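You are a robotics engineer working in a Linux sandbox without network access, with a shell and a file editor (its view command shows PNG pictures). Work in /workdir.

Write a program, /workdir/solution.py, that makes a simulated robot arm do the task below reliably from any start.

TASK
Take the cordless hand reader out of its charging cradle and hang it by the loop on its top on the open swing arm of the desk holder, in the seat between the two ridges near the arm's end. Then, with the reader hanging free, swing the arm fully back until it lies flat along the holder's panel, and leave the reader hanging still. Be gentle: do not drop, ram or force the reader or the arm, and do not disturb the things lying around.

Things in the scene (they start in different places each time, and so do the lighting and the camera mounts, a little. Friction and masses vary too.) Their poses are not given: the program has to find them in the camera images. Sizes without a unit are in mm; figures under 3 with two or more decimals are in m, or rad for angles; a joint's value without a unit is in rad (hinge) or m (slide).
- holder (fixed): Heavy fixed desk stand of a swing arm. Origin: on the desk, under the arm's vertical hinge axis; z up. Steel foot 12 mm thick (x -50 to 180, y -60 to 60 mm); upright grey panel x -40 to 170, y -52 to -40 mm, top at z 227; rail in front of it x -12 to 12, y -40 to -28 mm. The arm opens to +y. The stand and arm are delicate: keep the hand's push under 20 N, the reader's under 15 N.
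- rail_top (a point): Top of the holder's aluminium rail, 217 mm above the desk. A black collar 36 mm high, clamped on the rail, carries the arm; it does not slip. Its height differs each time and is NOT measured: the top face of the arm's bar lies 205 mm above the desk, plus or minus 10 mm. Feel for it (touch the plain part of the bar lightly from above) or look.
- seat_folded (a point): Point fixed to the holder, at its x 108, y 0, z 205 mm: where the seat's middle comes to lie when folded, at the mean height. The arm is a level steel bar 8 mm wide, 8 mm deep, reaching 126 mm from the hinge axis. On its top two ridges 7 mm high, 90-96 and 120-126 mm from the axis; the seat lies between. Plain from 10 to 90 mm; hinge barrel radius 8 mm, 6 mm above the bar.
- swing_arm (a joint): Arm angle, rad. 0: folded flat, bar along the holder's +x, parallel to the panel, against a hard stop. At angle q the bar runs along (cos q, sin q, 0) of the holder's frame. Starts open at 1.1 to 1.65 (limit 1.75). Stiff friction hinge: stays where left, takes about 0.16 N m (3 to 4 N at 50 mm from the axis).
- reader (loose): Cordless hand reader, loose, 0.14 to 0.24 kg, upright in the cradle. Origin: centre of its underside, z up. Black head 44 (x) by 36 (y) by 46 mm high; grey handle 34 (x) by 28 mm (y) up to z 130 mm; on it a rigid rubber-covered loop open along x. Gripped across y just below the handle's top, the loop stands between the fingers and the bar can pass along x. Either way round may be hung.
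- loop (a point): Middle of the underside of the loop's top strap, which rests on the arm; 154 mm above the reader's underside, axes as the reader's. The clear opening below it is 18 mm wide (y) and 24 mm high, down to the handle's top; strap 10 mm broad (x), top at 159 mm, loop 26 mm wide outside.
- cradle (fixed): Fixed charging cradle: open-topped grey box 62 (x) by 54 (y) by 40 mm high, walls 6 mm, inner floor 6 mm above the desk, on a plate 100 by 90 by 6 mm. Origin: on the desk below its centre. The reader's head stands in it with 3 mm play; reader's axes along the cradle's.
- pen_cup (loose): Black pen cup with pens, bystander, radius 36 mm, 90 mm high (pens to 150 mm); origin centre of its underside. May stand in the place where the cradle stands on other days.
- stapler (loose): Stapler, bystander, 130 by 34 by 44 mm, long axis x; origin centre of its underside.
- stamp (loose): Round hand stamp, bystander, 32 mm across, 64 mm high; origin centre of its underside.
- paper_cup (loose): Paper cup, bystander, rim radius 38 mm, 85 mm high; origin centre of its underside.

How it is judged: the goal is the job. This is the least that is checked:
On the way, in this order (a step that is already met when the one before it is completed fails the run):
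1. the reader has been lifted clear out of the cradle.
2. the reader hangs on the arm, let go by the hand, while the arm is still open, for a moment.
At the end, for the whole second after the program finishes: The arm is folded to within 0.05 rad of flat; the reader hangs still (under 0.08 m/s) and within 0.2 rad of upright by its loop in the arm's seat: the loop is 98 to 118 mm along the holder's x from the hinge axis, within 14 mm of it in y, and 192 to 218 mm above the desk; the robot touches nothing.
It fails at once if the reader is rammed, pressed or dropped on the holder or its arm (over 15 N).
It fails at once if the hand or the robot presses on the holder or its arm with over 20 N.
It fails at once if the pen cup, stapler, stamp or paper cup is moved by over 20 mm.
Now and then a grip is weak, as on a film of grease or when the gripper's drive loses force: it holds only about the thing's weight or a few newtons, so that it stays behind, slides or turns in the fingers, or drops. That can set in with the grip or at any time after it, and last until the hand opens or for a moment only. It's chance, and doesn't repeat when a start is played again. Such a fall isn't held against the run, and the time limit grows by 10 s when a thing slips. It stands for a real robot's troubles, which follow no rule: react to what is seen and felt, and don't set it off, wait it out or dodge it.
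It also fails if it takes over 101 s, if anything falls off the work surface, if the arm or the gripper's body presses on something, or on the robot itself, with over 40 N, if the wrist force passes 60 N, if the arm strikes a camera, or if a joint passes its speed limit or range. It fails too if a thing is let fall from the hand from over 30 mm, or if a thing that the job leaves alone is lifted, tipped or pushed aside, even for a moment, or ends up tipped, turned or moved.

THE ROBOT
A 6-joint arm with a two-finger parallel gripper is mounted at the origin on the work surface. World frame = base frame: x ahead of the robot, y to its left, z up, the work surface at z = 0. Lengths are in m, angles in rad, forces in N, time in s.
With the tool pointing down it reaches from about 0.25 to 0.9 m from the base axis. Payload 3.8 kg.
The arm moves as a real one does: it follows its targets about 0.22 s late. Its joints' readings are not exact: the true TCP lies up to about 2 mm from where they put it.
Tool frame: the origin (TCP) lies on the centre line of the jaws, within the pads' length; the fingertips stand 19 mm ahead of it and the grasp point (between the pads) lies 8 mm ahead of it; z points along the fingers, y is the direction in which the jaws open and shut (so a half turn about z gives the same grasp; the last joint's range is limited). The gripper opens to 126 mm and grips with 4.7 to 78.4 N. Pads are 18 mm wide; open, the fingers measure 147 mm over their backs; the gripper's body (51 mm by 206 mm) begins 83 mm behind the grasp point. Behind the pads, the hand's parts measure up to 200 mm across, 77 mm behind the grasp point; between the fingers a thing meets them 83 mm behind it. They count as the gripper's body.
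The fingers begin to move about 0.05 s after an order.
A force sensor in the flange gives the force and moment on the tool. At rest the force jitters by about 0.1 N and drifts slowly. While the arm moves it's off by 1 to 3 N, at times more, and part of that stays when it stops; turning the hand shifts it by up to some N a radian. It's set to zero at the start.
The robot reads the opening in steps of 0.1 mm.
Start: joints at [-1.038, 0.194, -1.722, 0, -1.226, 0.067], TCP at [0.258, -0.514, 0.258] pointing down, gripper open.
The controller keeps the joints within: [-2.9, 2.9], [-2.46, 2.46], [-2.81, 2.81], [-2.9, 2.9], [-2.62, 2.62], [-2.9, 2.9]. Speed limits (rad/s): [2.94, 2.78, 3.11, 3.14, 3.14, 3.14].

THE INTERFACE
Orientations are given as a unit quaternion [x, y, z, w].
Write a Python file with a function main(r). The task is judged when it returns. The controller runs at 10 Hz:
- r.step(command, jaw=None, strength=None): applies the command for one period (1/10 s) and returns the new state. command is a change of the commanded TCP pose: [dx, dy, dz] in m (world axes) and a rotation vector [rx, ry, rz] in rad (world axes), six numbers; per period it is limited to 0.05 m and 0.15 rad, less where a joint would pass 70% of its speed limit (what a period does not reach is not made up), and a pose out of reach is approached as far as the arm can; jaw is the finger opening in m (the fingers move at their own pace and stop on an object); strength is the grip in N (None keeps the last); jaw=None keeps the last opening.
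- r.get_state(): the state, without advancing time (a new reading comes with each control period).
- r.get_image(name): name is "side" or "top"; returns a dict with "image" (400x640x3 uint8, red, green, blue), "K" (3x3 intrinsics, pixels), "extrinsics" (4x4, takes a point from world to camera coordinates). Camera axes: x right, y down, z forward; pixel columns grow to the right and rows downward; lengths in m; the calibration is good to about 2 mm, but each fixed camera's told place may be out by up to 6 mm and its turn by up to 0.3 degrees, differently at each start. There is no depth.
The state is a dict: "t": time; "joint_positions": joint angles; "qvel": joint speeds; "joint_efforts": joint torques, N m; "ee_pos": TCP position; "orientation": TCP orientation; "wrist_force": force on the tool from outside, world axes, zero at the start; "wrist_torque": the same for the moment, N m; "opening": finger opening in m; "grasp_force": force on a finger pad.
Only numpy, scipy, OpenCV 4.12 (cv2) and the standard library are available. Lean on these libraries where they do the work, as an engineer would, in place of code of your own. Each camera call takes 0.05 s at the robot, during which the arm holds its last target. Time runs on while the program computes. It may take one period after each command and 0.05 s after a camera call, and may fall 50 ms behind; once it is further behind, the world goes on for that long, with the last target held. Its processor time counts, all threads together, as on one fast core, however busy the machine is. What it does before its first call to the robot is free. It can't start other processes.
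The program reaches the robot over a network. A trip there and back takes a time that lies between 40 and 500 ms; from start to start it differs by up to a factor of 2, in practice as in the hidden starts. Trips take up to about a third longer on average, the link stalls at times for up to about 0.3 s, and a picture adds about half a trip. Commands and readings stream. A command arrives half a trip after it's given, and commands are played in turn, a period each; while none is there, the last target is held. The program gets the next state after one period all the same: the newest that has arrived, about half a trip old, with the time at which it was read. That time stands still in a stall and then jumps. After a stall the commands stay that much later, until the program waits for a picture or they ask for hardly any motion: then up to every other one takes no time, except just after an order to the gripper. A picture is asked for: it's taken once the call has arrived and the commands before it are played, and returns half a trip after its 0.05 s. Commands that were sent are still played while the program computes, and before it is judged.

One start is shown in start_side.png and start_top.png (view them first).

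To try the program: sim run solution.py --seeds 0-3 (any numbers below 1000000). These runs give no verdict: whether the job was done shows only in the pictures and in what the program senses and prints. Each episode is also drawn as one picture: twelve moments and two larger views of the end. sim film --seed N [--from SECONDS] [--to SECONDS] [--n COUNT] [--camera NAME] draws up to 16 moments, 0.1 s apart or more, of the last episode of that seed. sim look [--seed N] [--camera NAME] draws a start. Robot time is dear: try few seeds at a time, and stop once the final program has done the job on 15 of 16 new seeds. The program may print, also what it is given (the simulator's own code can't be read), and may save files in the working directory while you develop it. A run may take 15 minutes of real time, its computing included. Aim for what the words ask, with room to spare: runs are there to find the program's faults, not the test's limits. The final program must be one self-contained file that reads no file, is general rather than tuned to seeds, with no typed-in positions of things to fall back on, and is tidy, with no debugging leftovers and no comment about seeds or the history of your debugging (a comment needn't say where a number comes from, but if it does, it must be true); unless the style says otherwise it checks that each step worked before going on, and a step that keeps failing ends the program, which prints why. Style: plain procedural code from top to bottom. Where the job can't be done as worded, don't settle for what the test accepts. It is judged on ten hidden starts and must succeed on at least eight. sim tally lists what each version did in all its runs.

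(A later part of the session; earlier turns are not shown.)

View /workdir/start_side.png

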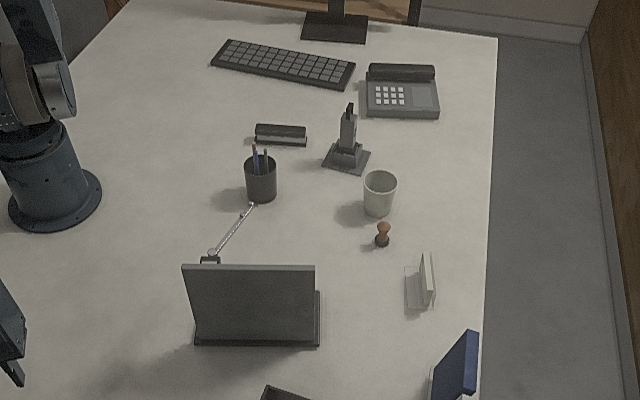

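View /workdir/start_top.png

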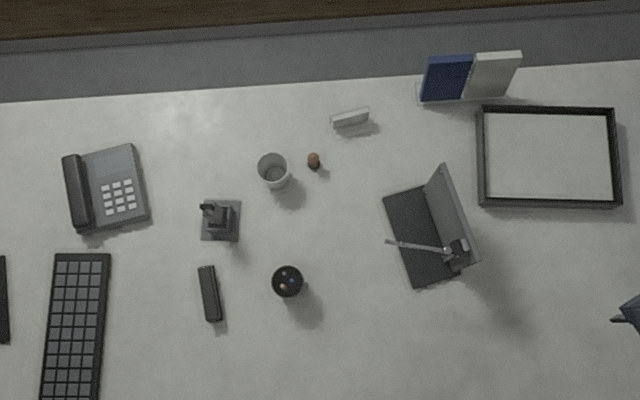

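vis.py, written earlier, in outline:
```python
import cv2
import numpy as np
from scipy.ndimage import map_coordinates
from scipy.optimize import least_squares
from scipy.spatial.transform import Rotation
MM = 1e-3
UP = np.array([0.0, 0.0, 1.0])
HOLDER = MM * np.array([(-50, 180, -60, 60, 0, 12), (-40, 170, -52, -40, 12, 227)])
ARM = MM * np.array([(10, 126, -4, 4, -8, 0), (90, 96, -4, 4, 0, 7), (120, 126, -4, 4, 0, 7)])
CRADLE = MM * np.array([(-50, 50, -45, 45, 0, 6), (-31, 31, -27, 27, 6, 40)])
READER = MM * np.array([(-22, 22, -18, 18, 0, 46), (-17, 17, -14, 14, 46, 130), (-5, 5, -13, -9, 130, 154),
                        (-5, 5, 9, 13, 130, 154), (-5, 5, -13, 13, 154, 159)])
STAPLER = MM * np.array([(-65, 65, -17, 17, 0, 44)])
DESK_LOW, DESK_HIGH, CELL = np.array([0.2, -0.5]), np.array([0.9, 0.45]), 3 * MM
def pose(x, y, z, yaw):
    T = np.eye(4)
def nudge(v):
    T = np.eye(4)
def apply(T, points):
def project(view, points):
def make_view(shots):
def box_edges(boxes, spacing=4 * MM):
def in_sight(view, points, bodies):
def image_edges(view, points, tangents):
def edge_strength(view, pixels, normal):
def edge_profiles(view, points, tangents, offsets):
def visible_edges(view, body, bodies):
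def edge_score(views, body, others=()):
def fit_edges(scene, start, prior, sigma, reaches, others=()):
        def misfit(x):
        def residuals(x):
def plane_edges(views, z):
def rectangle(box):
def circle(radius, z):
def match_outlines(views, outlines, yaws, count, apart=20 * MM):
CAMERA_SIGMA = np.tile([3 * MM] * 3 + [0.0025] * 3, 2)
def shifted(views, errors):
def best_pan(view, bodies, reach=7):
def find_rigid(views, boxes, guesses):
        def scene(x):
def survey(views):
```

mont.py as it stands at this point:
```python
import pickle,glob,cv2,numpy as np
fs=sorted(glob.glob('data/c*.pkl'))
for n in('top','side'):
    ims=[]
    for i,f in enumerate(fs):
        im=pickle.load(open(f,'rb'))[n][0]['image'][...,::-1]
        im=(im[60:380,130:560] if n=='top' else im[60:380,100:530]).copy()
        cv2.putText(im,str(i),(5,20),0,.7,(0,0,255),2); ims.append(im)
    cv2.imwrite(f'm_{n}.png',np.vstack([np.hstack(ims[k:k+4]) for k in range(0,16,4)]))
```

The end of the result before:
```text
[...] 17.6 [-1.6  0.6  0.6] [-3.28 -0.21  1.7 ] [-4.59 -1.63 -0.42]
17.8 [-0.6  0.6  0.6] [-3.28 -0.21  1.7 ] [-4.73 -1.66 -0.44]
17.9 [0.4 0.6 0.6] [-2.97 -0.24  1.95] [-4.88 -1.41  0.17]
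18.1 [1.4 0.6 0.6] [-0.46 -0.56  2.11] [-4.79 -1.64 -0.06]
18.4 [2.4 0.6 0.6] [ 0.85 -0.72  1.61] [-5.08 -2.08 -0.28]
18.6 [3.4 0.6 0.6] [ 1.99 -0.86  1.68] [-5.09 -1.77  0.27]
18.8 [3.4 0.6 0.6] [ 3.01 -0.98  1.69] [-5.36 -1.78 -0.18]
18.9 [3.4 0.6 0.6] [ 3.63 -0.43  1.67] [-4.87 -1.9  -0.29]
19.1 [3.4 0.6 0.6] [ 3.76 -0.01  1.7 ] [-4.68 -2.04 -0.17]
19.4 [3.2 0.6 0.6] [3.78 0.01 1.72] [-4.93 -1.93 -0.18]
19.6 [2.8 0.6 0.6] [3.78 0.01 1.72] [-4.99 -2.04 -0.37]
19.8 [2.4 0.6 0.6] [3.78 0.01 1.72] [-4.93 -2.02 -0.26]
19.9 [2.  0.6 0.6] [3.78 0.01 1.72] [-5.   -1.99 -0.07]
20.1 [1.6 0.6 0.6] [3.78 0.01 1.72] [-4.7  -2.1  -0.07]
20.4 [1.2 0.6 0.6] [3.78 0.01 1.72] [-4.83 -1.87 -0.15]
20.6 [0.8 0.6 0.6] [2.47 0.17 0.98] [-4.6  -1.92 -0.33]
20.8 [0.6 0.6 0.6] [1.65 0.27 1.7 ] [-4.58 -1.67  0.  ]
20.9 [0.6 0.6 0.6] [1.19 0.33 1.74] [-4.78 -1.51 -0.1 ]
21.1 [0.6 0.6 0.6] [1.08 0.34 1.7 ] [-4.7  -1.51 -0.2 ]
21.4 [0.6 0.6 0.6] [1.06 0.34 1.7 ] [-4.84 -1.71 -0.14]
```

```bash
cd /workdir; cat > t3.py <<'E'
import pickle,glob,time
from vis import *
np.set_printoptions(precision=3,suppress=True,linewidth=200)
ims=[]
for f in sorted(glob.glob('data/c*.pkl')):
    d=pickle.load(open(f,'rb')); V=[make_view(d[n]) for n in('top','side')]
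    V,B=survey(V)
    im=V[0]['image'][...,::-1].astype(np.uint8).copy()
    for col,res in(((0,0,255),match_outlines(V,[circle(.037,.087)],[0],3,.06)),((0,255,0),match_outlines(V,[circle(.016,.008),circle(.013,.055)],[0],3,.04)),((255,0,0),match_outlines(V,[rectangle(STAPLER[0]*[1,1,1,1,1,.8]),rectangle(STAPLER[0]*[1,1,1,1,1,.2])],np.arange(-np.pi/2,np.pi/2,0.1),3,.04))):
        for k,g in enumerate(res): cv2.putText(im,str(k),tuple((project(V[0],[*g[:2],0.03])+[-5,5]).astype(int)),0,.5,col,2)
    ims.append(im[60:380,130:560])
cv2.imwrite('z.png',np.vstack([np.hstack(ims[k:k+4]) for k in range(0,16,4)]))
E
OMP_NUM_THREADS=1 python3 t3.py >/dev/null
```

View /workdir/z.png

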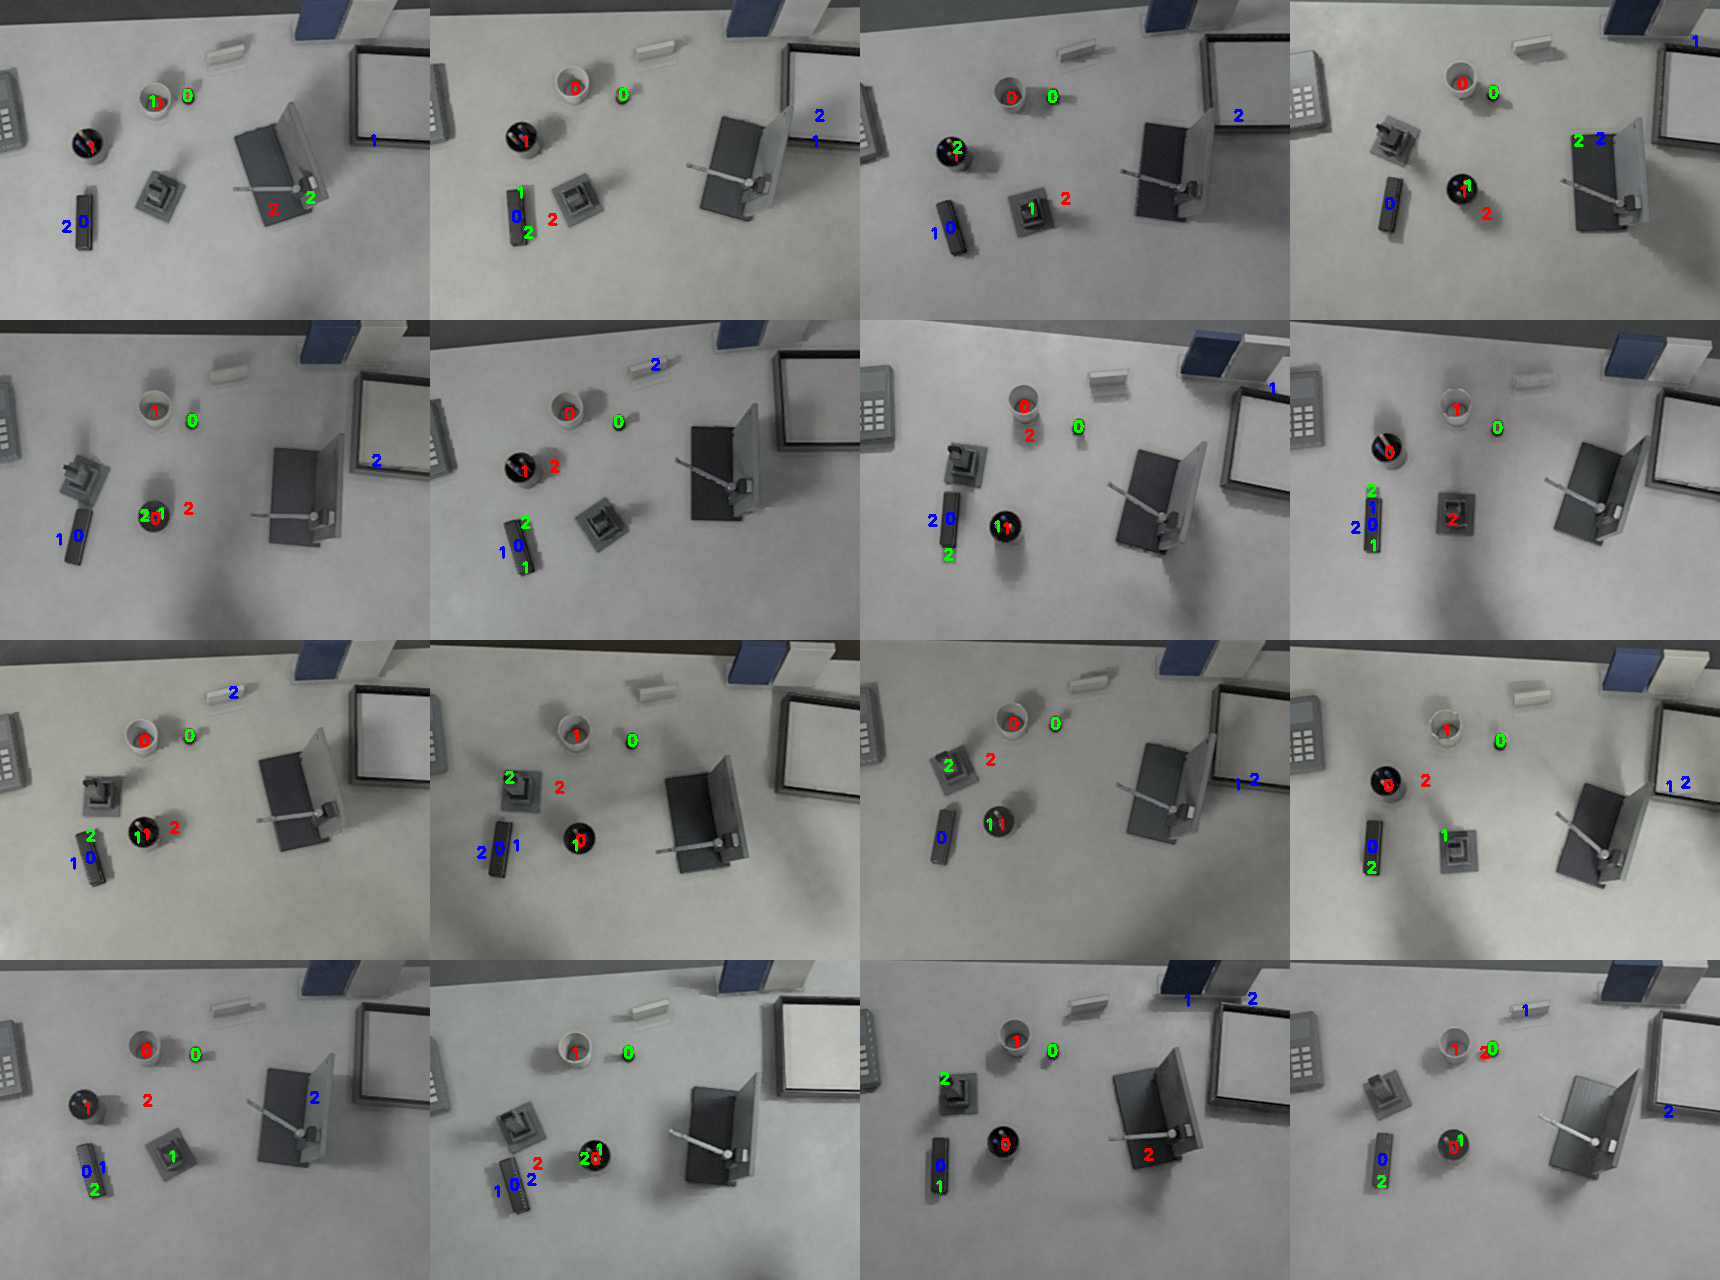

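```bash
cd /workdir; cat > solution.py <<'E'
"""Hang the hand reader on the holder's swing arm, then fold the arm flat.

Poses come from fitting the things' edges to both cameras. Light touches on the holder then
take out the error that the cameras share. The reader is carried low, around the bystanders,
and its place in the fingers is checked by eye, so that a slip is noticed and made good.
"""
import cv2
import numpy as np
from scipy.ndimage import map_coordinates
from scipy.optimize import least_squares
from scipy.spatial.transform import Rotation

cv2.setNumThreads(1)
MM = 1e-3

# Shapes: boxes (x0, x1, y0, y1, z0, z1) in the thing's own frame.
# The arm's origin is on the hinge axis, level with the bar's top; the hand's is the TCP, z up.
HOLDER = MM * np.array([(-50, 180, -60, 60, 0, 12), (-40, 170, -52, -40, 12, 227)])
ARM = MM * np.array([(10, 126, -4, 4, -8, 0), (90, 96, -4, 4, 0, 7), (120, 126, -4, 4, 0, 7)])
CRADLE = MM * np.array([(-50, 50, -45, 45, 0, 6), (-31, 31, -27, 27, 6, 40)])
READER = MM * np.array([(-22, 22, -18, 18, 0, 46), (-17, 17, -14, 14, 46, 130), (-5, 5, -13, -9, 130, 154),
                        (-5, 5, 9, 13, 130, 154), (-5, 5, -13, 13, 154, 159)])
HAND = MM * np.array([(-28, 28, -105, 105, 67, 300), (-12, 12, 14, 32, -20, 67), (-12, 12, -32, -14, -20, 67)])

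FINGERTIP = 19 * MM      # below the TCP
PANEL_TOP = 227 * MM
CRADLE_FLOOR = 6 * MM
LOOP = 154 * MM          # strap's underside above the reader's underside
SEAT = 108 * MM          # from the hinge axis
GRIP_HEIGHT = 120 * MM   # TCP above the reader's underside
CARRY_HEIGHT = 62 * MM   # reader's underside above the desk
SAFE_HEIGHT = 275 * MM   # TCP height at which the fingers clear everything
THREAD_GAP = 11.5 * MM   # strap above the bar when bar and ridge are centred in the loop
APPROACH = 152 * MM      # loop from the hinge axis before threading
PUSH_RADIUS = 62 * MM    # where the fingers push the bar
GRIP_FORCE, LIGHT_FORCE = 35.0, 4.7

DESK_LOW, DESK_HIGH, CELL = np.array([0.2, -0.5]), np.array([0.9, 0.45]), 3 * MM
CAMERAS = ("top", "side")
CAMERA_SIGMA = np.tile([3 * MM] * 3 + [0.0025] * 3, 2)

target = np.zeros(5)     # commanded hand pose: x, y, z, yaw, pitch about the jaws' axis


def require(condition, why):
    if not condition:
        raise RuntimeError(why)


# ---------------------------------------------------------------- geometry

def pose(x, y, z, yaw=0.0, pitch=0.0):
    cy, sy, cp, sp = np.cos(yaw), np.sin(yaw), np.cos(pitch), np.sin(pitch)
    return np.array([[cy * cp, -sy, cy * sp, x], [sy * cp, cy, sy * sp, y], [-sp, 0, cp, z], [0, 0, 0, 1]])


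def apply(T, points):
    return np.asarray(points) @ T[:3, :3].T + T[:3, 3]


def yaw_of(T):
    return np.arctan2(-T[0, 1], T[1, 1])


def wrist_yaw(yaw, place):
    """Of the yaws half a turn apart, the one that keeps the last joint nearest its middle."""
    return yaw - np.pi * np.round((yaw - np.arctan2(place[1], place[0])) / np.pi)


# ---------------------------------------------------------------- vision

def take_view(r, name, extrinsics=None):
    shot = r.get_image(name)
    grey = cv2.GaussianBlur(shot["image"].astype(np.float32).mean(axis=2), (0, 0), 0.6)
    level = 32 * (cv2.GaussianBlur(grey, (0, 0), 4) + 20)
    return {"K": np.array(shot["K"]), "E": np.array(shot["extrinsics"]) if extrinsics is None else extrinsics,
            "log": np.log(grey + 20), "gx": cv2.Scharr(grey, -1, 1, 0) / level, "gy": cv2.Scharr(grey, -1, 0, 1) / level}


def look(r, desk, names=CAMERAS):
    return [take_view(r, name, desk["extrinsics"][name]) for name in names]


def corrected(views, errors):
    """The views with each camera shifted and turned by its six errors."""
    result = []
    for view, error in zip(views, errors.reshape(-1, 6)):
        T = pose(*error[:3])
        T[:3, :3] = Rotation.from_rotvec(error[3:]).as_matrix()
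        result.append(dict(view, E=T @ view["E"]))
    return result


def project(view, points):
    p = apply(view["E"], points) @ view["K"].T
    return p[..., :2] / p[..., 2:]


def box_edges(boxes, spacing, cache={}):
    """Points along all edges of the boxes, and the edges' directions."""
    key = boxes.tobytes(), spacing
    if key not in cache:
        points, tangents = [], []
        for box in boxes.reshape(-1, 3, 2):
            for axis, (low, high) in enumerate(box):
                n = max(1, round((high - low) / spacing))
                spans = list(box)
                spans[axis] = low + (np.arange(n) + 0.5) * (high - low) / n
                points.append(np.stack(np.meshgrid(*spans), axis=-1).reshape(-1, 3))
                tangents.append(np.tile(np.eye(3)[axis], (4 * n, 1)))
        cache[key] = np.vstack(points), np.vstack(tangents)
    return cache[key]


def visible_edges(view, body, blockers, spacing=4 * MM):
    """A body (boxes, pose) has edge points in sight: their place on it, their pixels, the edge normals there."""
    points, tangents = box_edges(body[0], spacing)
    world = apply(body[1], points)
    pixels = project(view, world)
    seen = np.all((pixels > 6) & (pixels < np.array(view["log"].shape[::-1]) - 7), axis=1)
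    eye = np.linalg.inv(view["E"])[:3, 3]
    for boxes, T in [body, *(other for other in blockers if other is not body)]:
        inverse = np.linalg.inv(T)
        start = apply(inverse, world).T
        ray = apply(inverse, eye)[:, None] - start + 1e-12
        a, b = (boxes[:, 0::2, None] + 0.1 * MM - start) / ray, (boxes[:, 1::2, None] - 0.1 * MM - start) / ray
        seen &= np.all(np.minimum(a, b).max(axis=1).clip(0) > np.maximum(a, b).min(axis=1), axis=0)
    along = project(view, apply(body[1], points[seen] + MM * tangents[seen])) - pixels[seen]
    return points[seen], pixels[seen], along[:, ::-1] * [1, -1] / np.linalg.norm(along, axis=1, keepdims=True)


def edge_strength(view, pixels, normals):
    """How clearly, from 0 to 1, the picture has an edge with the row's normal at each row of pixels."""
    gx, gy = (map_coordinates(view[g], pixels.T[::-1], order=1).T for g in ("gx", "gy"))
    nx, ny = normals[:, :1], normals[:, 1:]
    g = (np.abs(gx * nx + gy * ny) - 0.5 * np.abs(gx * ny - gy * nx)).clip(0)
    return g / (g + 0.04)


def edge_score(views, body, blockers=()):
    edges = [(view, *visible_edges(view, body, blockers)[1:]) for view in views]
    strength = np.vstack([edge_strength(view, pixels[:, None], normals) for view, pixels, normals in edges])
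    return strength.sum() / (len(strength) + 5)


def fit_edges(scene, prior, sigma, reaches, start=None, blockers=()):
    """Fit x so that the bodies of scene(x) = (views, bodies) lie on the pictures' edges.

    Each round matches the model's edges to picture edges within the next reach, in pixels.
    """
    x = np.array(prior if start is None else start, float)
    for reach in reaches:
        offsets = np.arange(-reach - 0.25, reach + 0.3, 0.25)
        views, bodies = scene(x)
        matches = []
        for i, view in enumerate(views):
            for j, body in enumerate(bodies):
                points, pixels, normals = visible_edges(view, body, [*bodies, *blockers])
                g = edge_strength(view, pixels[:, None] + offsets[:, None] * normals[:, None], normals)
                peaks = g[:, 1:-1] * (g[:, 1:-1] >= np.maximum(g[:, :-2], g[:, 2:]))
                peaks = peaks * np.exp(-0.5 * (offsets[1:-1] / reach) ** 2)
                found = np.sum(pixels * normals, axis=1) + offsets[1:-1][peaks.argmax(axis=1)]
                matches.append((i, j, points, normals, found, peaks.max(axis=1)))

        def residuals(x):
            views, bodies = scene(x)
            misfit = np.concatenate([weight * (np.sum(project(views[i], apply(bodies[j][1], points)) * normals, axis=1) - found)
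                                     for i, j, points, normals, found, weight in matches])
            return np.r_[misfit / (1 + (misfit / (0.2 * reach)) ** 2) ** 0.35, (x - prior) / sigma]

        x = least_squares(residuals, x, x_scale=sigma, max_nfev=4).x
    return x


def best_pan(view, body):
    """The camera errors of the small turn that lays the body's edges best on the picture."""
    steps = np.arange(-7, 7.1, 0.5)
    shifts = np.stack(np.meshgrid(steps, steps), axis=-1).reshape(-1, 2)
    _, pixels, normals = visible_edges(view, body, (), 8 * MM)
    right, down = shifts[edge_strength(view, pixels[:, None] + shifts, normals).sum(axis=0).argmax()] / view["K"][0, 0]
    return np.array([0, 0, 0, -down, right, 0])


def rectangle(box):
    """Outline (height, points, normal angles) of a box's top."""
    points, tangents = box_edges(box[None], 12 * MM)
    top = points[:, 2] == box[5]
    return box[5], points[top, :2], np.arctan2(tangents[top, 0], -tangents[top, 1])


def circle(radius, z):
    angles = np.linspace(0, 2 * np.pi, 32, endpoint=False)
    return z, radius * np.c_[np.cos(angles), np.sin(angles)], angles


def plane_edges(views, z, low, size):
    """The pictures' edges laid on a level grid at height z, as cosine and sine of twice their normal angle."""
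    grid = np.array([[CELL, 0, low[0]], [0, CELL, low[1]], [0, 0, z], [0, 0, 1]])
    field = 0
    for view in views:
        flat = cv2.warpPerspective(view["log"], view["K"] @ view["E"][:3] @ grid, tuple(size),
                                   flags=cv2.INTER_LINEAR | cv2.WARP_INVERSE_MAP, borderMode=cv2.BORDER_REPLICATE)
        g = cv2.Scharr(flat, -1, 1, 0, scale=1 / 32) + 1j * cv2.Scharr(flat, -1, 0, 1, scale=1 / 32)
        field = field + g ** 2 / (np.abs(g) ** 2 + 0.03 ** 2)
    return [cv2.GaussianBlur(part.astype(np.float32), (0, 0), 1.0) for part in (field.real, field.imag)]


def match_outlines(views, outlines, yaws, count, apart=40 * MM, low=DESK_LOW, high=DESK_HIGH):
    """The count best places (x, y, yaw) between low and high for a thing with these level outlines."""
    pad = int(max(np.linalg.norm(points, axis=1).max() for _, points, _ in outlines) / CELL) + 2
    width, height = size = np.round((high - low) / CELL).astype(int)
    fields = [plane_edges(views, z, low - pad * CELL, size + 2 * pad) for z, _, _ in outlines]
    scores = np.zeros((len(yaws), height, width), np.float32)
    for score, yaw in zip(scores, yaws):
        for (cos_part, sin_part), (_, points, normals) in zip(fields, outlines):
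            cells = np.round(points @ pose(0, 0, 0, yaw)[:2, :2].T / CELL).astype(int) + pad
            for normal in np.unique(normals):
                angle = 2 * (normal + yaw)
                facing = cv2.addWeighted(cos_part, np.cos(angle) / len(points), sin_part, np.sin(angle) / len(points), 0)
                for col, row in cells[normals == normal]:
                    score += facing[row:row + height, col:col + width]
    best, found = scores.max(axis=0), []
    for _ in range(count):
        col, row = cv2.minMaxLoc(best)[3]
        found.append(np.r_[low + CELL * np.array([col, row]), yaws[scores[:, row, col].argmax()]])
        cv2.circle(best, (col, row), int(apart / CELL), -1, -1)
    return found


def find_fixture(views, boxes, guesses, name):
    """Refine each guess along with the cameras; return the best place (x, y, yaw) and camera errors."""
    def scene(x):
        return corrected(views, x[3:]), [(boxes, pose(x[0], x[1], 0, x[2]))]

    fits = []
    for guess in guesses:
        prior = np.r_[guess, np.zeros(12)]
        start = np.r_[guess, np.ravel([best_pan(view, scene(prior)[1][0]) for view in views])]
        x = fit_edges(scene, prior, np.r_[0.02, 0.02, 0.2, CAMERA_SIGMA], (3, 2), start)
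        moved, (body,) = scene(x)
        fits.append((edge_score(moved, body), x))
    score, x = max(fits, key=lambda fit: fit[0])
    require(score > 0.4, f"the {name} is not to be seen")
    return x[:3], x[3:]


def find_bystanders(views):
    """Discs (x, y, radius) that cover the two cups, the stamp and the stapler."""
    cups = match_outlines(views, [circle(37 * MM, 87 * MM)], [0], 2, 60 * MM)
    stamp, = match_outlines(views, [circle(16 * MM, 8 * MM), circle(13 * MM, 55 * MM)], [0], 1)
    levels = [rectangle(MM * np.array([-65, 65, -17, 17, 0, z])) for z in (9, 35)]
    stapler, = match_outlines(views, levels, np.arange(0, np.pi, 0.1), 1)
    spine = apply(pose(*stapler[:2], 0, stapler[2]), [(x * MM, 0, 0) for x in (-50, -25, 0, 25, 50)])
    return np.array([(*cup[:2], 40 * MM) for cup in cups] + [(*stamp[:2], 16 * MM)] + [(*p[:2], 22 * MM) for p in spine])


def survey(r):
    """Find everything on the desk and make the two cameras agree."""
    views = [take_view(r, name) for name in CAMERAS]
    guesses = match_outlines(views, [rectangle(box) for box in HOLDER], np.arange(-np.pi, np.pi, 0.05), 2)
    holder, errors = find_fixture(views, HOLDER, guesses, "holder")
    moved = corrected(views, errors)
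    guesses = match_outlines(moved, [rectangle(box) for box in CRADLE], np.arange(0, np.pi, 0.08), 2)
    loaded = np.vstack([CRADLE, READER + CRADLE_FLOOR * np.array([0, 0, 0, 0, 1, 1])])
    cradle, _ = find_fixture(moved, loaded, [g + [0, 0, turn] for g in guesses for turn in (0, np.pi / 2)], "cradle")
    _, angle, height = max((edge_score(moved, (ARM, pose(*holder[:2], height, holder[2] + angle))), angle, height)
                           for angle in np.arange(1.0, 1.76, 0.02) for height in MM * np.arange(195, 216, 4))

    def scene(x):
        cradle_pose = pose(*x[5:7], 0, x[7])
        return corrected(views, x[11:]), [
            (HOLDER, pose(*x[:2], 0, x[2])), (ARM, pose(*x[:2], x[4], x[2] + x[3])),
            (CRADLE, cradle_pose), (READER, cradle_pose @ pose(*x[8:10], CRADLE_FLOOR, x[10]))]

    prior = np.r_[holder, angle, height, cradle, np.zeros(15)]
    sigma = np.r_[0.02, 0.02, 0.2, 0.1, 0.01, 0.02, 0.02, 0.2, MM, MM, 0.03, CAMERA_SIGMA]
    views, bodies = scene(fit_edges(scene, prior, sigma, (4, 3, 2, 1.5, 1.5), np.r_[prior[:11], errors]))
    require(edge_score(views, bodies[1], bodies) > 0.35, "the swing arm is not to be seen")
    desk = {name: body[1] for name, body in zip(("holder", "arm", "cradle", "reader"), bodies)}
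    desk["extrinsics"] = {name: view["E"] for name, view in zip(CAMERAS, views)}
    desk["bystanders"] = find_bystanders(views)
    return desk


def fixtures(desk):
    return [(HOLDER, desk["holder"]), (ARM, desk["arm"]), (CRADLE, desk["cradle"])]


def see_grip(r, desk):
    """The held reader in the hand's frame (forward, up, tilt), or None if it isn't there."""
    state = settle(r)
    if state["opening"] < 20 * MM:
        return None
    views = look(r, desk, ["side"])
    hand = pose(*state["ee_pos"], *target[3:])
    blockers = [(HAND, hand), *fixtures(desk)]

    def scene(x):
        return views, [(READER, hand @ in_hand(x) @ pose(0, x[3], 0))]

    def score(x):
        return edge_score(views, scene(x)[1][0], blockers)

    x = max((np.array([0, rise, 0, 0]) for rise in MM * np.arange(-60, 7, 2)), key=score)
    x = max((x + [0, rise, tilt, 0] for tilt in np.arange(-0.3, 0.31, 0.05) for rise in (-2 * MM, 0, 2 * MM)), key=score)
    x = fit_edges(scene, x, np.array([0.5 * MM, 5 * MM, 0.03, MM]), (3, 2, 1.5), blockers=blockers)
    print("grip", x[[0, 1, 3]] / MM, x[2], score(x), state["t"])
    return x[:3] if score(x) > 0.4 else None


def in_hand(grip):
    """The reader's pose in the hand's frame: as gripped, then shifted and tilted about the TCP."""
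    return pose(grip[0], 0, grip[1], 0, grip[2]) @ pose(0, 0, -GRIP_HEIGHT)


def see_hanging(r, desk, names):
    """Fit the arm and a reader hanging on it. Update the arm; return the loop's radius and the tilt, or None."""
    views = look(r, desk, names)
    blockers = [(HOLDER, desk["holder"]), (HAND, pose(*target))]

    def scene(x):
        arm = desk["arm"] @ pose(0, 0, 0, x[0])
        swing = pose(x[1], x[2], 0)
        swing[:3, :3] = Rotation.from_rotvec(x[3:]).as_matrix()
        return views, [(ARM, arm), (READER, arm @ swing @ pose(0, 0, -LOOP))]

    def score(x):
        bodies = scene(x)[1]
        return edge_score(views, bodies[1], bodies + blockers)

    x = max((np.array([0, radius, 0, 0, 0, 0]) for radius in MM * np.arange(80, 129, 3)), key=score)
    x = fit_edges(scene, x, np.array([0.05, 5 * MM, 2 * MM, 0.05, 0.05, 0.1]), (4, 3, 2, 1.5), blockers=blockers)
    print("hanging", x, score(x))
    if score(x) < 0.4:
        return None
    desk["arm"] = scene(x)[1][0][1]
    return x[1], np.hypot(x[3], x[4])


# ---------------------------------------------------------------- motion

def step(r, goal=None, jaw=None, strength=None):
    goal = target.copy() if goal is None else goal
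    turn = Rotation.from_matrix(pose(*goal)[:3, :3] @ pose(*target)[:3, :3].T).as_rotvec()
    command = np.r_[goal[:3] - target[:3], turn]
    target[:] = goal
    return r.step(command, jaw=jaw, strength=strength)


def wait(r, periods, jaw=None):
    for _ in range(periods):
        state = step(r, jaw=jaw)
    return state


def settle(r):
    """Wait until the arm has caught up with its target and stands."""
    state = step(r)
    for _ in range(15):
        last, state = state, step(r)
        if (state["t"] > last["t"] and np.linalg.norm(state["ee_pos"] - last["ee_pos"]) < 0.25 * MM
                and np.linalg.norm(state["ee_pos"] - target[:3]) < 3 * MM):
            break
    return state


def follow(r, path, speed, jaw=None, stop=None):
    """Ease along a dense path of hand poses, at up to speed; return False if stop(state) cut it short."""
    legs = np.diff(path, axis=0)
    times = np.r_[0, np.cumsum(np.maximum(np.linalg.norm(legs[:, :3], axis=1) / speed,
                                          np.linalg.norm(legs[:, 3:], axis=1) / 1.2) + 1e-9)]
    for u in np.linspace(0, 1, int(15 * times[-1]) + 4)[1:]:
        at = times[-1] * u * u * (3 - 2 * u)
        state = step(r, np.array([np.interp(at, times, column) for column in path.T]), jaw)
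        if stop and stop(state):
            return False
    return True


def move(r, place, yaw=None, pitch=None, speed=0.3, jaw=None, stop=None):
    goal = np.r_[place, target[3] if yaw is None else yaw, target[4] if pitch is None else pitch]
    return follow(r, np.array([target, goal]), speed, jaw, stop)


def move_to_height(r, z, speed=0.2, jaw=None, stop=None):
    return move(r, np.r_[target[:2], z], speed=speed, jaw=jaw, stop=stop)


def move_over(r, place, yaw, jaw):
    """Rise to the safe height and go above a place."""
    if target[2] < SAFE_HEIGHT - MM:
        move_to_height(r, SAFE_HEIGHT)
    move(r, np.r_[place[:2], SAFE_HEIGHT], yaw, 0, jaw=jaw)


def pushed(r, limit):
    """A stop condition: the wrist force has changed by over limit since now."""
    rest = r.get_state()["wrist_force"]
    return lambda state: np.linalg.norm(state["wrist_force"] - rest) > limit


def creep(r, shift, speed, limit):
    """Move slowly by shift. At a force over limit, return the state, without easing off; else None."""
    state = settle(r)
    rest = np.mean([state["wrist_force"], step(r)["wrist_force"]], axis=0)
    count = int(np.ceil(10 * np.linalg.norm(shift) / speed))
    stride = np.r_[np.asarray(shift) / count, 0, 0]
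    fresh = True
    for k in range(3 * count):
        if count == -3:
            break
        last, state = state, step(r, target + stride * (fresh and count > 0))
        count -= fresh
        fresh = state["t"] > last["t"]      # don't push on while the link stalls
        change = state["wrist_force"] - rest
        if np.linalg.norm(change) > limit:
            print("creep contact", change, state["t"])
            return state
        rest += 0.1 * change                # follow the sensor's drift
    return None


def recoil(r, shift):
    step(r, target + np.r_[shift, 0, 0])


def close_gently(r, opening, down_to, rate, strength):
    """Close the jaws by rate per period until something has stopped them or they are at down_to."""
    while True:
        opening = max(opening - rate, down_to)
        state = step(r, jaw=opening, strength=strength)
        if opening == down_to or (state["grasp_force"] > 3 and state["opening"] > opening + rate):
            return wait(r, 4, down_to)


# ---------------------------------------------------------------- the job

def feel_panel(r, desk, spot, outward, opening):
    """Close one finger on a spot of the panel's top; return the outward direction and how far out the spot is."""
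    spot = apply(desk["holder"], np.r_[spot, PANEL_TOP])
    angle = yaw_of(desk["holder"]) + outward
    normal = np.array([np.cos(angle), np.sin(angle), 0])
    centre = spot + normal * (14 * MM - opening / 2)
    move_over(r, centre, wrist_yaw(angle + np.pi / 2, centre), opening)
    require(move_to_height(r, PANEL_TOP + FINGERTIP - 9 * MM, 0.06, stop=pushed(r, 6)), "a finger landed on the panel")
    settle(r)
    least = opening - 52 * MM
    state = close_gently(r, opening - 6 * MM, least, 4 * MM, LIGHT_FORCE)
    require(state["opening"] > least + MM, "the panel is not where it was seen")
    wait(r, 2, state["opening"] + 16 * MM)
    return normal[:2], (state["ee_pos"] - spot) @ normal + state["opening"] / 2


def calibrate(r, desk):
    """Shift what was seen to where the fingers feel the holder."""
    felt = [feel_panel(r, desk, (60 * MM, -52 * MM), -np.pi / 2, 70 * MM)]
    shift_desk(desk, felt[0][0] * felt[0][1])
    felt = [(felt[0][0], 0.0), feel_panel(r, desk, (-40 * MM, -40 * MM), 5 * np.pi / 6, 100 * MM)]
    shift_desk(desk, np.linalg.solve(*map(np.array, zip(*felt))))


def shift_desk(desk, shift):
    print("shift", shift / MM)
    for name in ("holder", "arm", "cradle", "reader"):
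        desk[name] = pose(*shift, 0) @ desk[name]
    for name in CAMERAS:
        desk["extrinsics"][name] = desk["extrinsics"][name] @ pose(*-shift, 0)
    desk["bystanders"][:, :2] += shift


def feel_bar(r, desk):
    """Touch the plain part of the bar from above and set its height."""
    spot = apply(desk["arm"], (55 * MM, 0, FINGERTIP))
    move_over(r, spot, wrist_yaw(yaw_of(desk["arm"]) + np.pi / 2, spot), 0)
    move_to_height(r, spot[2] + 7 * MM, 0.1)
    state = creep(r, (0, 0, -13 * MM), 3.5 * MM, 1.5)
    require(state is not None, "the bar is not where it was seen")
    recoil(r, (0, 0, 10 * MM))
    print("bar", (state["ee_pos"][2] - spot[2]) / MM, state["ee_pos"] - target[:3])
    desk["arm"][2, 3] = state["ee_pos"][2] - FINGERTIP


def hand_for(underside, yaw, grip):
    """The hand pose that holds the reader upright with its underside at a place."""
    hand = pose(*underside, yaw) @ np.linalg.inv(in_hand(grip))
    return np.r_[hand[:3, 3], yaw, -grip[2]]


def slipped(state):
    return state["opening"] < 27 * MM


def pick(r, desk):
    """Grip the standing reader and lift it to carrying height; return whether it seems to be held."""
    place = apply(desk["reader"], (0, 0, GRIP_HEIGHT))
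    move_over(r, place, wrist_yaw(yaw_of(desk["reader"]), place), 60 * MM)
    require(move_to_height(r, place[2], 0.15, stop=pushed(r, 10)), "the fingers hit something beside the reader")
    settle(r)
    close_gently(r, 42 * MM, 20 * MM, 3 * MM, 8.0)
    step(r, jaw=0, strength=GRIP_FORCE)
    state = wait(r, 3)
    print("picked", state["opening"], state["grasp_force"], state["wrist_force"], state["ee_pos"] - place)
    if not 27 * MM < state["opening"] < 30 * MM:
        return False
    return move_to_height(r, CARRY_HEIGHT + GRIP_HEIGHT, 0.08, stop=slipped)


def plan_carry(desk, start, goal):
    """The shortest bowed path between two hand poses that keeps the reader well clear of everything."""
    bar = apply(desk["arm"], [(x * MM, 0, 0) for x in range(0, 121, 20)])
    discs = np.vstack([desk["bystanders"], np.c_[bar[:, :2], np.full(len(bar), -35 * MM)]])
    u = np.linspace(0, 1, 40)[:, None]
    bows = np.arange(-0.15, 0.151, 0.01)
    best = None
    for bow in np.stack(np.meshgrid(bows, bows), axis=-1).reshape(-1, 2):
        path = start + u * (goal - start) + 4 * u * (1 - u) * np.r_[bow, 0, 0, 0]
        gaps = np.linalg.norm(path[:, None, :2] - discs[:, :2], axis=2) - discs[:, 2] - 29 * MM
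        cost = np.linalg.norm(np.diff(path[:, :2], axis=0), axis=1).sum() + 10 * np.mean((35 * MM - gaps.min(axis=1)).clip(0))
        if best is None or cost < best[0]:
            best = cost, gaps.min(), path
    print("carry", best[:2])
    require(best[1] > 5 * MM, "there is no free way to the holder")
    return best[2]


def fold_yaw(desk):
    """The hand's yaw along the bar, chosen so that the wrist can follow the whole fold."""
    half = arm_angle(desk) / 2
    return wrist_yaw(yaw_of(desk["holder"]) + half, desk["holder"][:3, 3]) + half


def arm_angle(desk):
    return yaw_of(np.linalg.inv(desk["holder"]) @ desk["arm"])


def hang(r, desk):
    yaw = fold_yaw(desk)
    grip = see_grip(r, desk)
    require(grip is not None and grip[1] > -6 * MM, "slid at lift")
    ready = apply(desk["arm"], (APPROACH + 10 * MM, 0, THREAD_GAP - LOOP))
    require(follow(r, plan_carry(desk, target.copy(), hand_for(ready, yaw, np.zeros(3))), 0.15, stop=slipped), "slid in carry")
    grip = see_grip(r, desk)
    require(grip is not None and grip[1] > -6 * MM, "slid at bar")
    grip = np.zeros(3)
    along = desk["arm"][:3, 0]
    follow(r, np.array([target, hand_for(ready - 10 * MM * along, yaw, grip)]), 0.05)
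    if creep(r, (SEAT - APPROACH) * along, 8 * MM, 2.5):
        recoil(r, 6 * MM * along)
        require(False, "bump")
    top = target[2]
    state = creep(r, (0, 0, -THREAD_GAP - 4 * MM), 4 * MM, 1.2)
    require(state, "no seat")
    print("seat", (top - state["ee_pos"][2]) / MM)
    wait(r, 2, 32 * MM)
    wait(r, 4, 56 * MM)
    move_to_height(r, SAFE_HEIGHT, 0.12)


def fold(r, desk):
    """Straddle the bar, walk it to just short of flat, and let a light finger press it to its stop."""
    opening, short = 22 * MM, 0.05
    lead = opening / 2 - 4 * MM
    angle, yaw = arm_angle(desk), fold_yaw(desk)
    spot = apply(desk["arm"], (PUSH_RADIUS, 0, FINGERTIP - 11 * MM))
    move_over(r, spot, yaw, opening)
    require(move_to_height(r, spot[2], 0.08, stop=pushed(r, 6)), "a finger landed on the bar")
    move(r, apply(desk["arm"], (PUSH_RADIUS, -lead, FINGERTIP - 11 * MM)), speed=0.02)
    turns = np.linspace(0, short - angle, 40)
    path = np.array([np.r_[apply(desk["arm"] @ pose(0, 0, 0, turn), (PUSH_RADIUS, -lead, FINGERTIP - 11 * MM)), yaw + turn, 0]
                     for turn in turns])
    require(follow(r, path, 0.028, stop=pushed(r, 12)), "the arm is stuck")
    settle(r)
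    state = close_gently(r, opening, 6 * MM, 1.0 * MM, LIGHT_FORCE)
    finger = apply(np.linalg.inv(desk["holder"]), state["ee_pos"])[1] + state["opening"] / 2
    print("fold", state["opening"], finger, state["wrist_force"])
    desk["arm"] = desk["arm"] @ pose(0, 0, 0, (finger - 4 * MM) / PUSH_RADIUS - angle)
    wait(r, 3, opening + 4 * MM)
    move_to_height(r, SAFE_HEIGHT, 0.1)


def park(r, desk):
    """Take the hand out of the cameras' way, behind the panel."""
    move_over(r, apply(desk["holder"], (-100 * MM, -100 * MM, 0)), target[3], None)


def main(r):
    state = r.get_state()
    tool = Rotation.from_quat(state["orientation"]).as_matrix()
    target[:] = *state["ee_pos"], np.arctan2(tool[1, 0], tool[0, 0]), 0
    try:
        desk = survey(r)
        calibrate(r, desk)
        feel_bar(r, desk)
        require(pick(r, desk), "pick")
        hang(r, desk)
        see_hanging(r, desk, ["side"])
        fold(r, desk)
        park(r, desk)
        see_hanging(r, desk, ["top"])
        print(arm_angle(desk))
    except RuntimeError as why:
        print("Stopped:", why)
E
cat > devwrap.py <<'E'

_main=main
def main(r):
    import pickle,time,types,sys
    np.set_printoptions(precision=4,suppress=True,linewidth=200)
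    L=[];I=[]
    def st(c,jaw=None,strength=None):
        s=r.step(c,jaw=jaw,strength=strength)
        f=sys._getframe(1);names=[]
        while f and f.f_code.co_name!='main': names.append(f.f_code.co_name); f=f.f_back
        L.append((target.copy(),s,'/'.join(names[::-1]))); return s
    def gi(n):
        d=r.get_image(n); I.append((n,len(L),d)); return d
    try: _main(types.SimpleNamespace(step=st,get_state=r.get_state,get_image=gi))
    finally:
        fn='/workdir/logs/%d.pkl'%(time.time_ns()//1000%10**10); pickle.dump((L,I),open(fn,'wb')); print('log',fn)
E
cat > dev.sh <<'E'
cat solution.py $2 devwrap.py > dev.py; sim run dev.py --seeds $1
E
cat > lg.py <<'E'
import pickle,sys,numpy as np
np.set_printoptions(precision=1,suppress=True,linewidth=200)
L,I=pickle.load(open('logs/%s.pkl'%sys.argv[1],'rb'))
if len(sys.argv)==2:
    import itertools
    for n,g in itertools.groupby(L,lambda l:l[2]):
        g=list(g);F=np.array([l[1]['wrist_force'] for l in g])
        print('%5.1f %3d %-45s'%(g[0][1]['t'],len(g),n),F.min(0),F.max(0),'%.1f'%(g[-1][1]['opening']*1e3))
else:
    for t,s,n in L:
        if float(sys.argv[2])<=s['t']<=float(sys.argv[3]): print('%.2f'%s['t'],t[:3]*1e3,(s['ee_pos']-t[:3])*1e3,s['wrist_force'],'%.1f %.1f'%(s['opening']*1e3,s['grasp_force']),n)
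E
mkdir -p logs; sh dev.sh 0-1
```

```text
seed 0: ran (56.18 s, 1.2 s of it while the program computed)
  peaks (forces smoothed over 0.04 s; joint_speed as a share of its limit): {'wrist_N': 10.96, 'joint_speed': 0.38}
  printed:
    shift [-0.5924 -1.9442]
    shift [-0.2122  0.0647]
    creep contact [-0.5142  0.5449  3.5554] 18.1833
    bar 0.8269597791241701 [ 0.0004 -0.0006 -0.0076]
    picked 0.027816 34.9131578207016 [-5.6723 -3.8385 -0.3713] [ 0.0004 -0.0007  0.0011]
    grip [ 0. -0. -0.] -6.517148484527734e-17 0.6494966639055175 26.0833
    carry (np.float64(0.20777142403481907), np.float64(0.048000000000000015))
    grip [ 0.1961 -2.874  -1.1655] -0.01944574643163401 0.6169149799146462 29.2417
    creep contact [-0.5063 -0.0684  2.2363] 40.4333
    seat 10.8881476916092
    hanging [-0.0085  0.1047 -0.0009  0.0201 -0.0164  0.0833] 0.7019605578744271
    fold 0.015738 0.00372537065390041 [1.0012 7.7808 0.4652]
    hanging [-0.0058  0.1059 -0.0005 -0.004   0.0107 -0.0339] 0.46765994060823274
    -0.01018933292761207
    log /workdir/logs/3287491833.pkl
seed 1: ran (58.48 s, 1.07 s of it while the program computed)
  peaks (forces smoothed over 0.04 s; joint_speed as a share of its limit): {'wrist_N': 11.48, 'joint_speed': 0.38}
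  printed:
    shift [ 1.2257 -4.5389]
    shift [0.4424 0.1195]
    creep contact [-0.3376  0.3806  3.0695] 20.975
    bar -0.9759372001655886 [ 0.0004 -0.0006 -0.0077]
    picked 0.027816 34.86923575401306 [1.6143 2.2365 0.0124] [ 0.0003 -0.0007  0.0011]
    grip [0.0041 1.5804 0.0405] 0.0053378673012927595 0.5653873992221635 28.575
    carry (np.float64(0.12665202902443817), np.float64(0.04800000000000004))
    grip [ 0.0817 -3.4202 -0.7006] -0.045897364277953184 0.6329741572309509 32.325
    creep contact [-0.4129  0.0278  1.928 ] 43.325
    seat 11.079344898404564
    hanging [ 0.0044  0.107  -0.0015  0.0028  0.003   0.0582] 0.688988027019698
    fold 0.016104 0.0036919883059222634 [ 1.2242 14.5732  1.9536]
    hanging [ 0.0084  0.106  -0.0016  0.0066  0.0002  0.0262] 0.4938290299992135
    0.003454864861211036
    log /workdir/logs/3289328345.pkl
seed 0 drawn, picture: /workdir/pics/film_20_0.png
seed 1 drawn, picture: /workdir/pics/film_20_1.png
2 run
```

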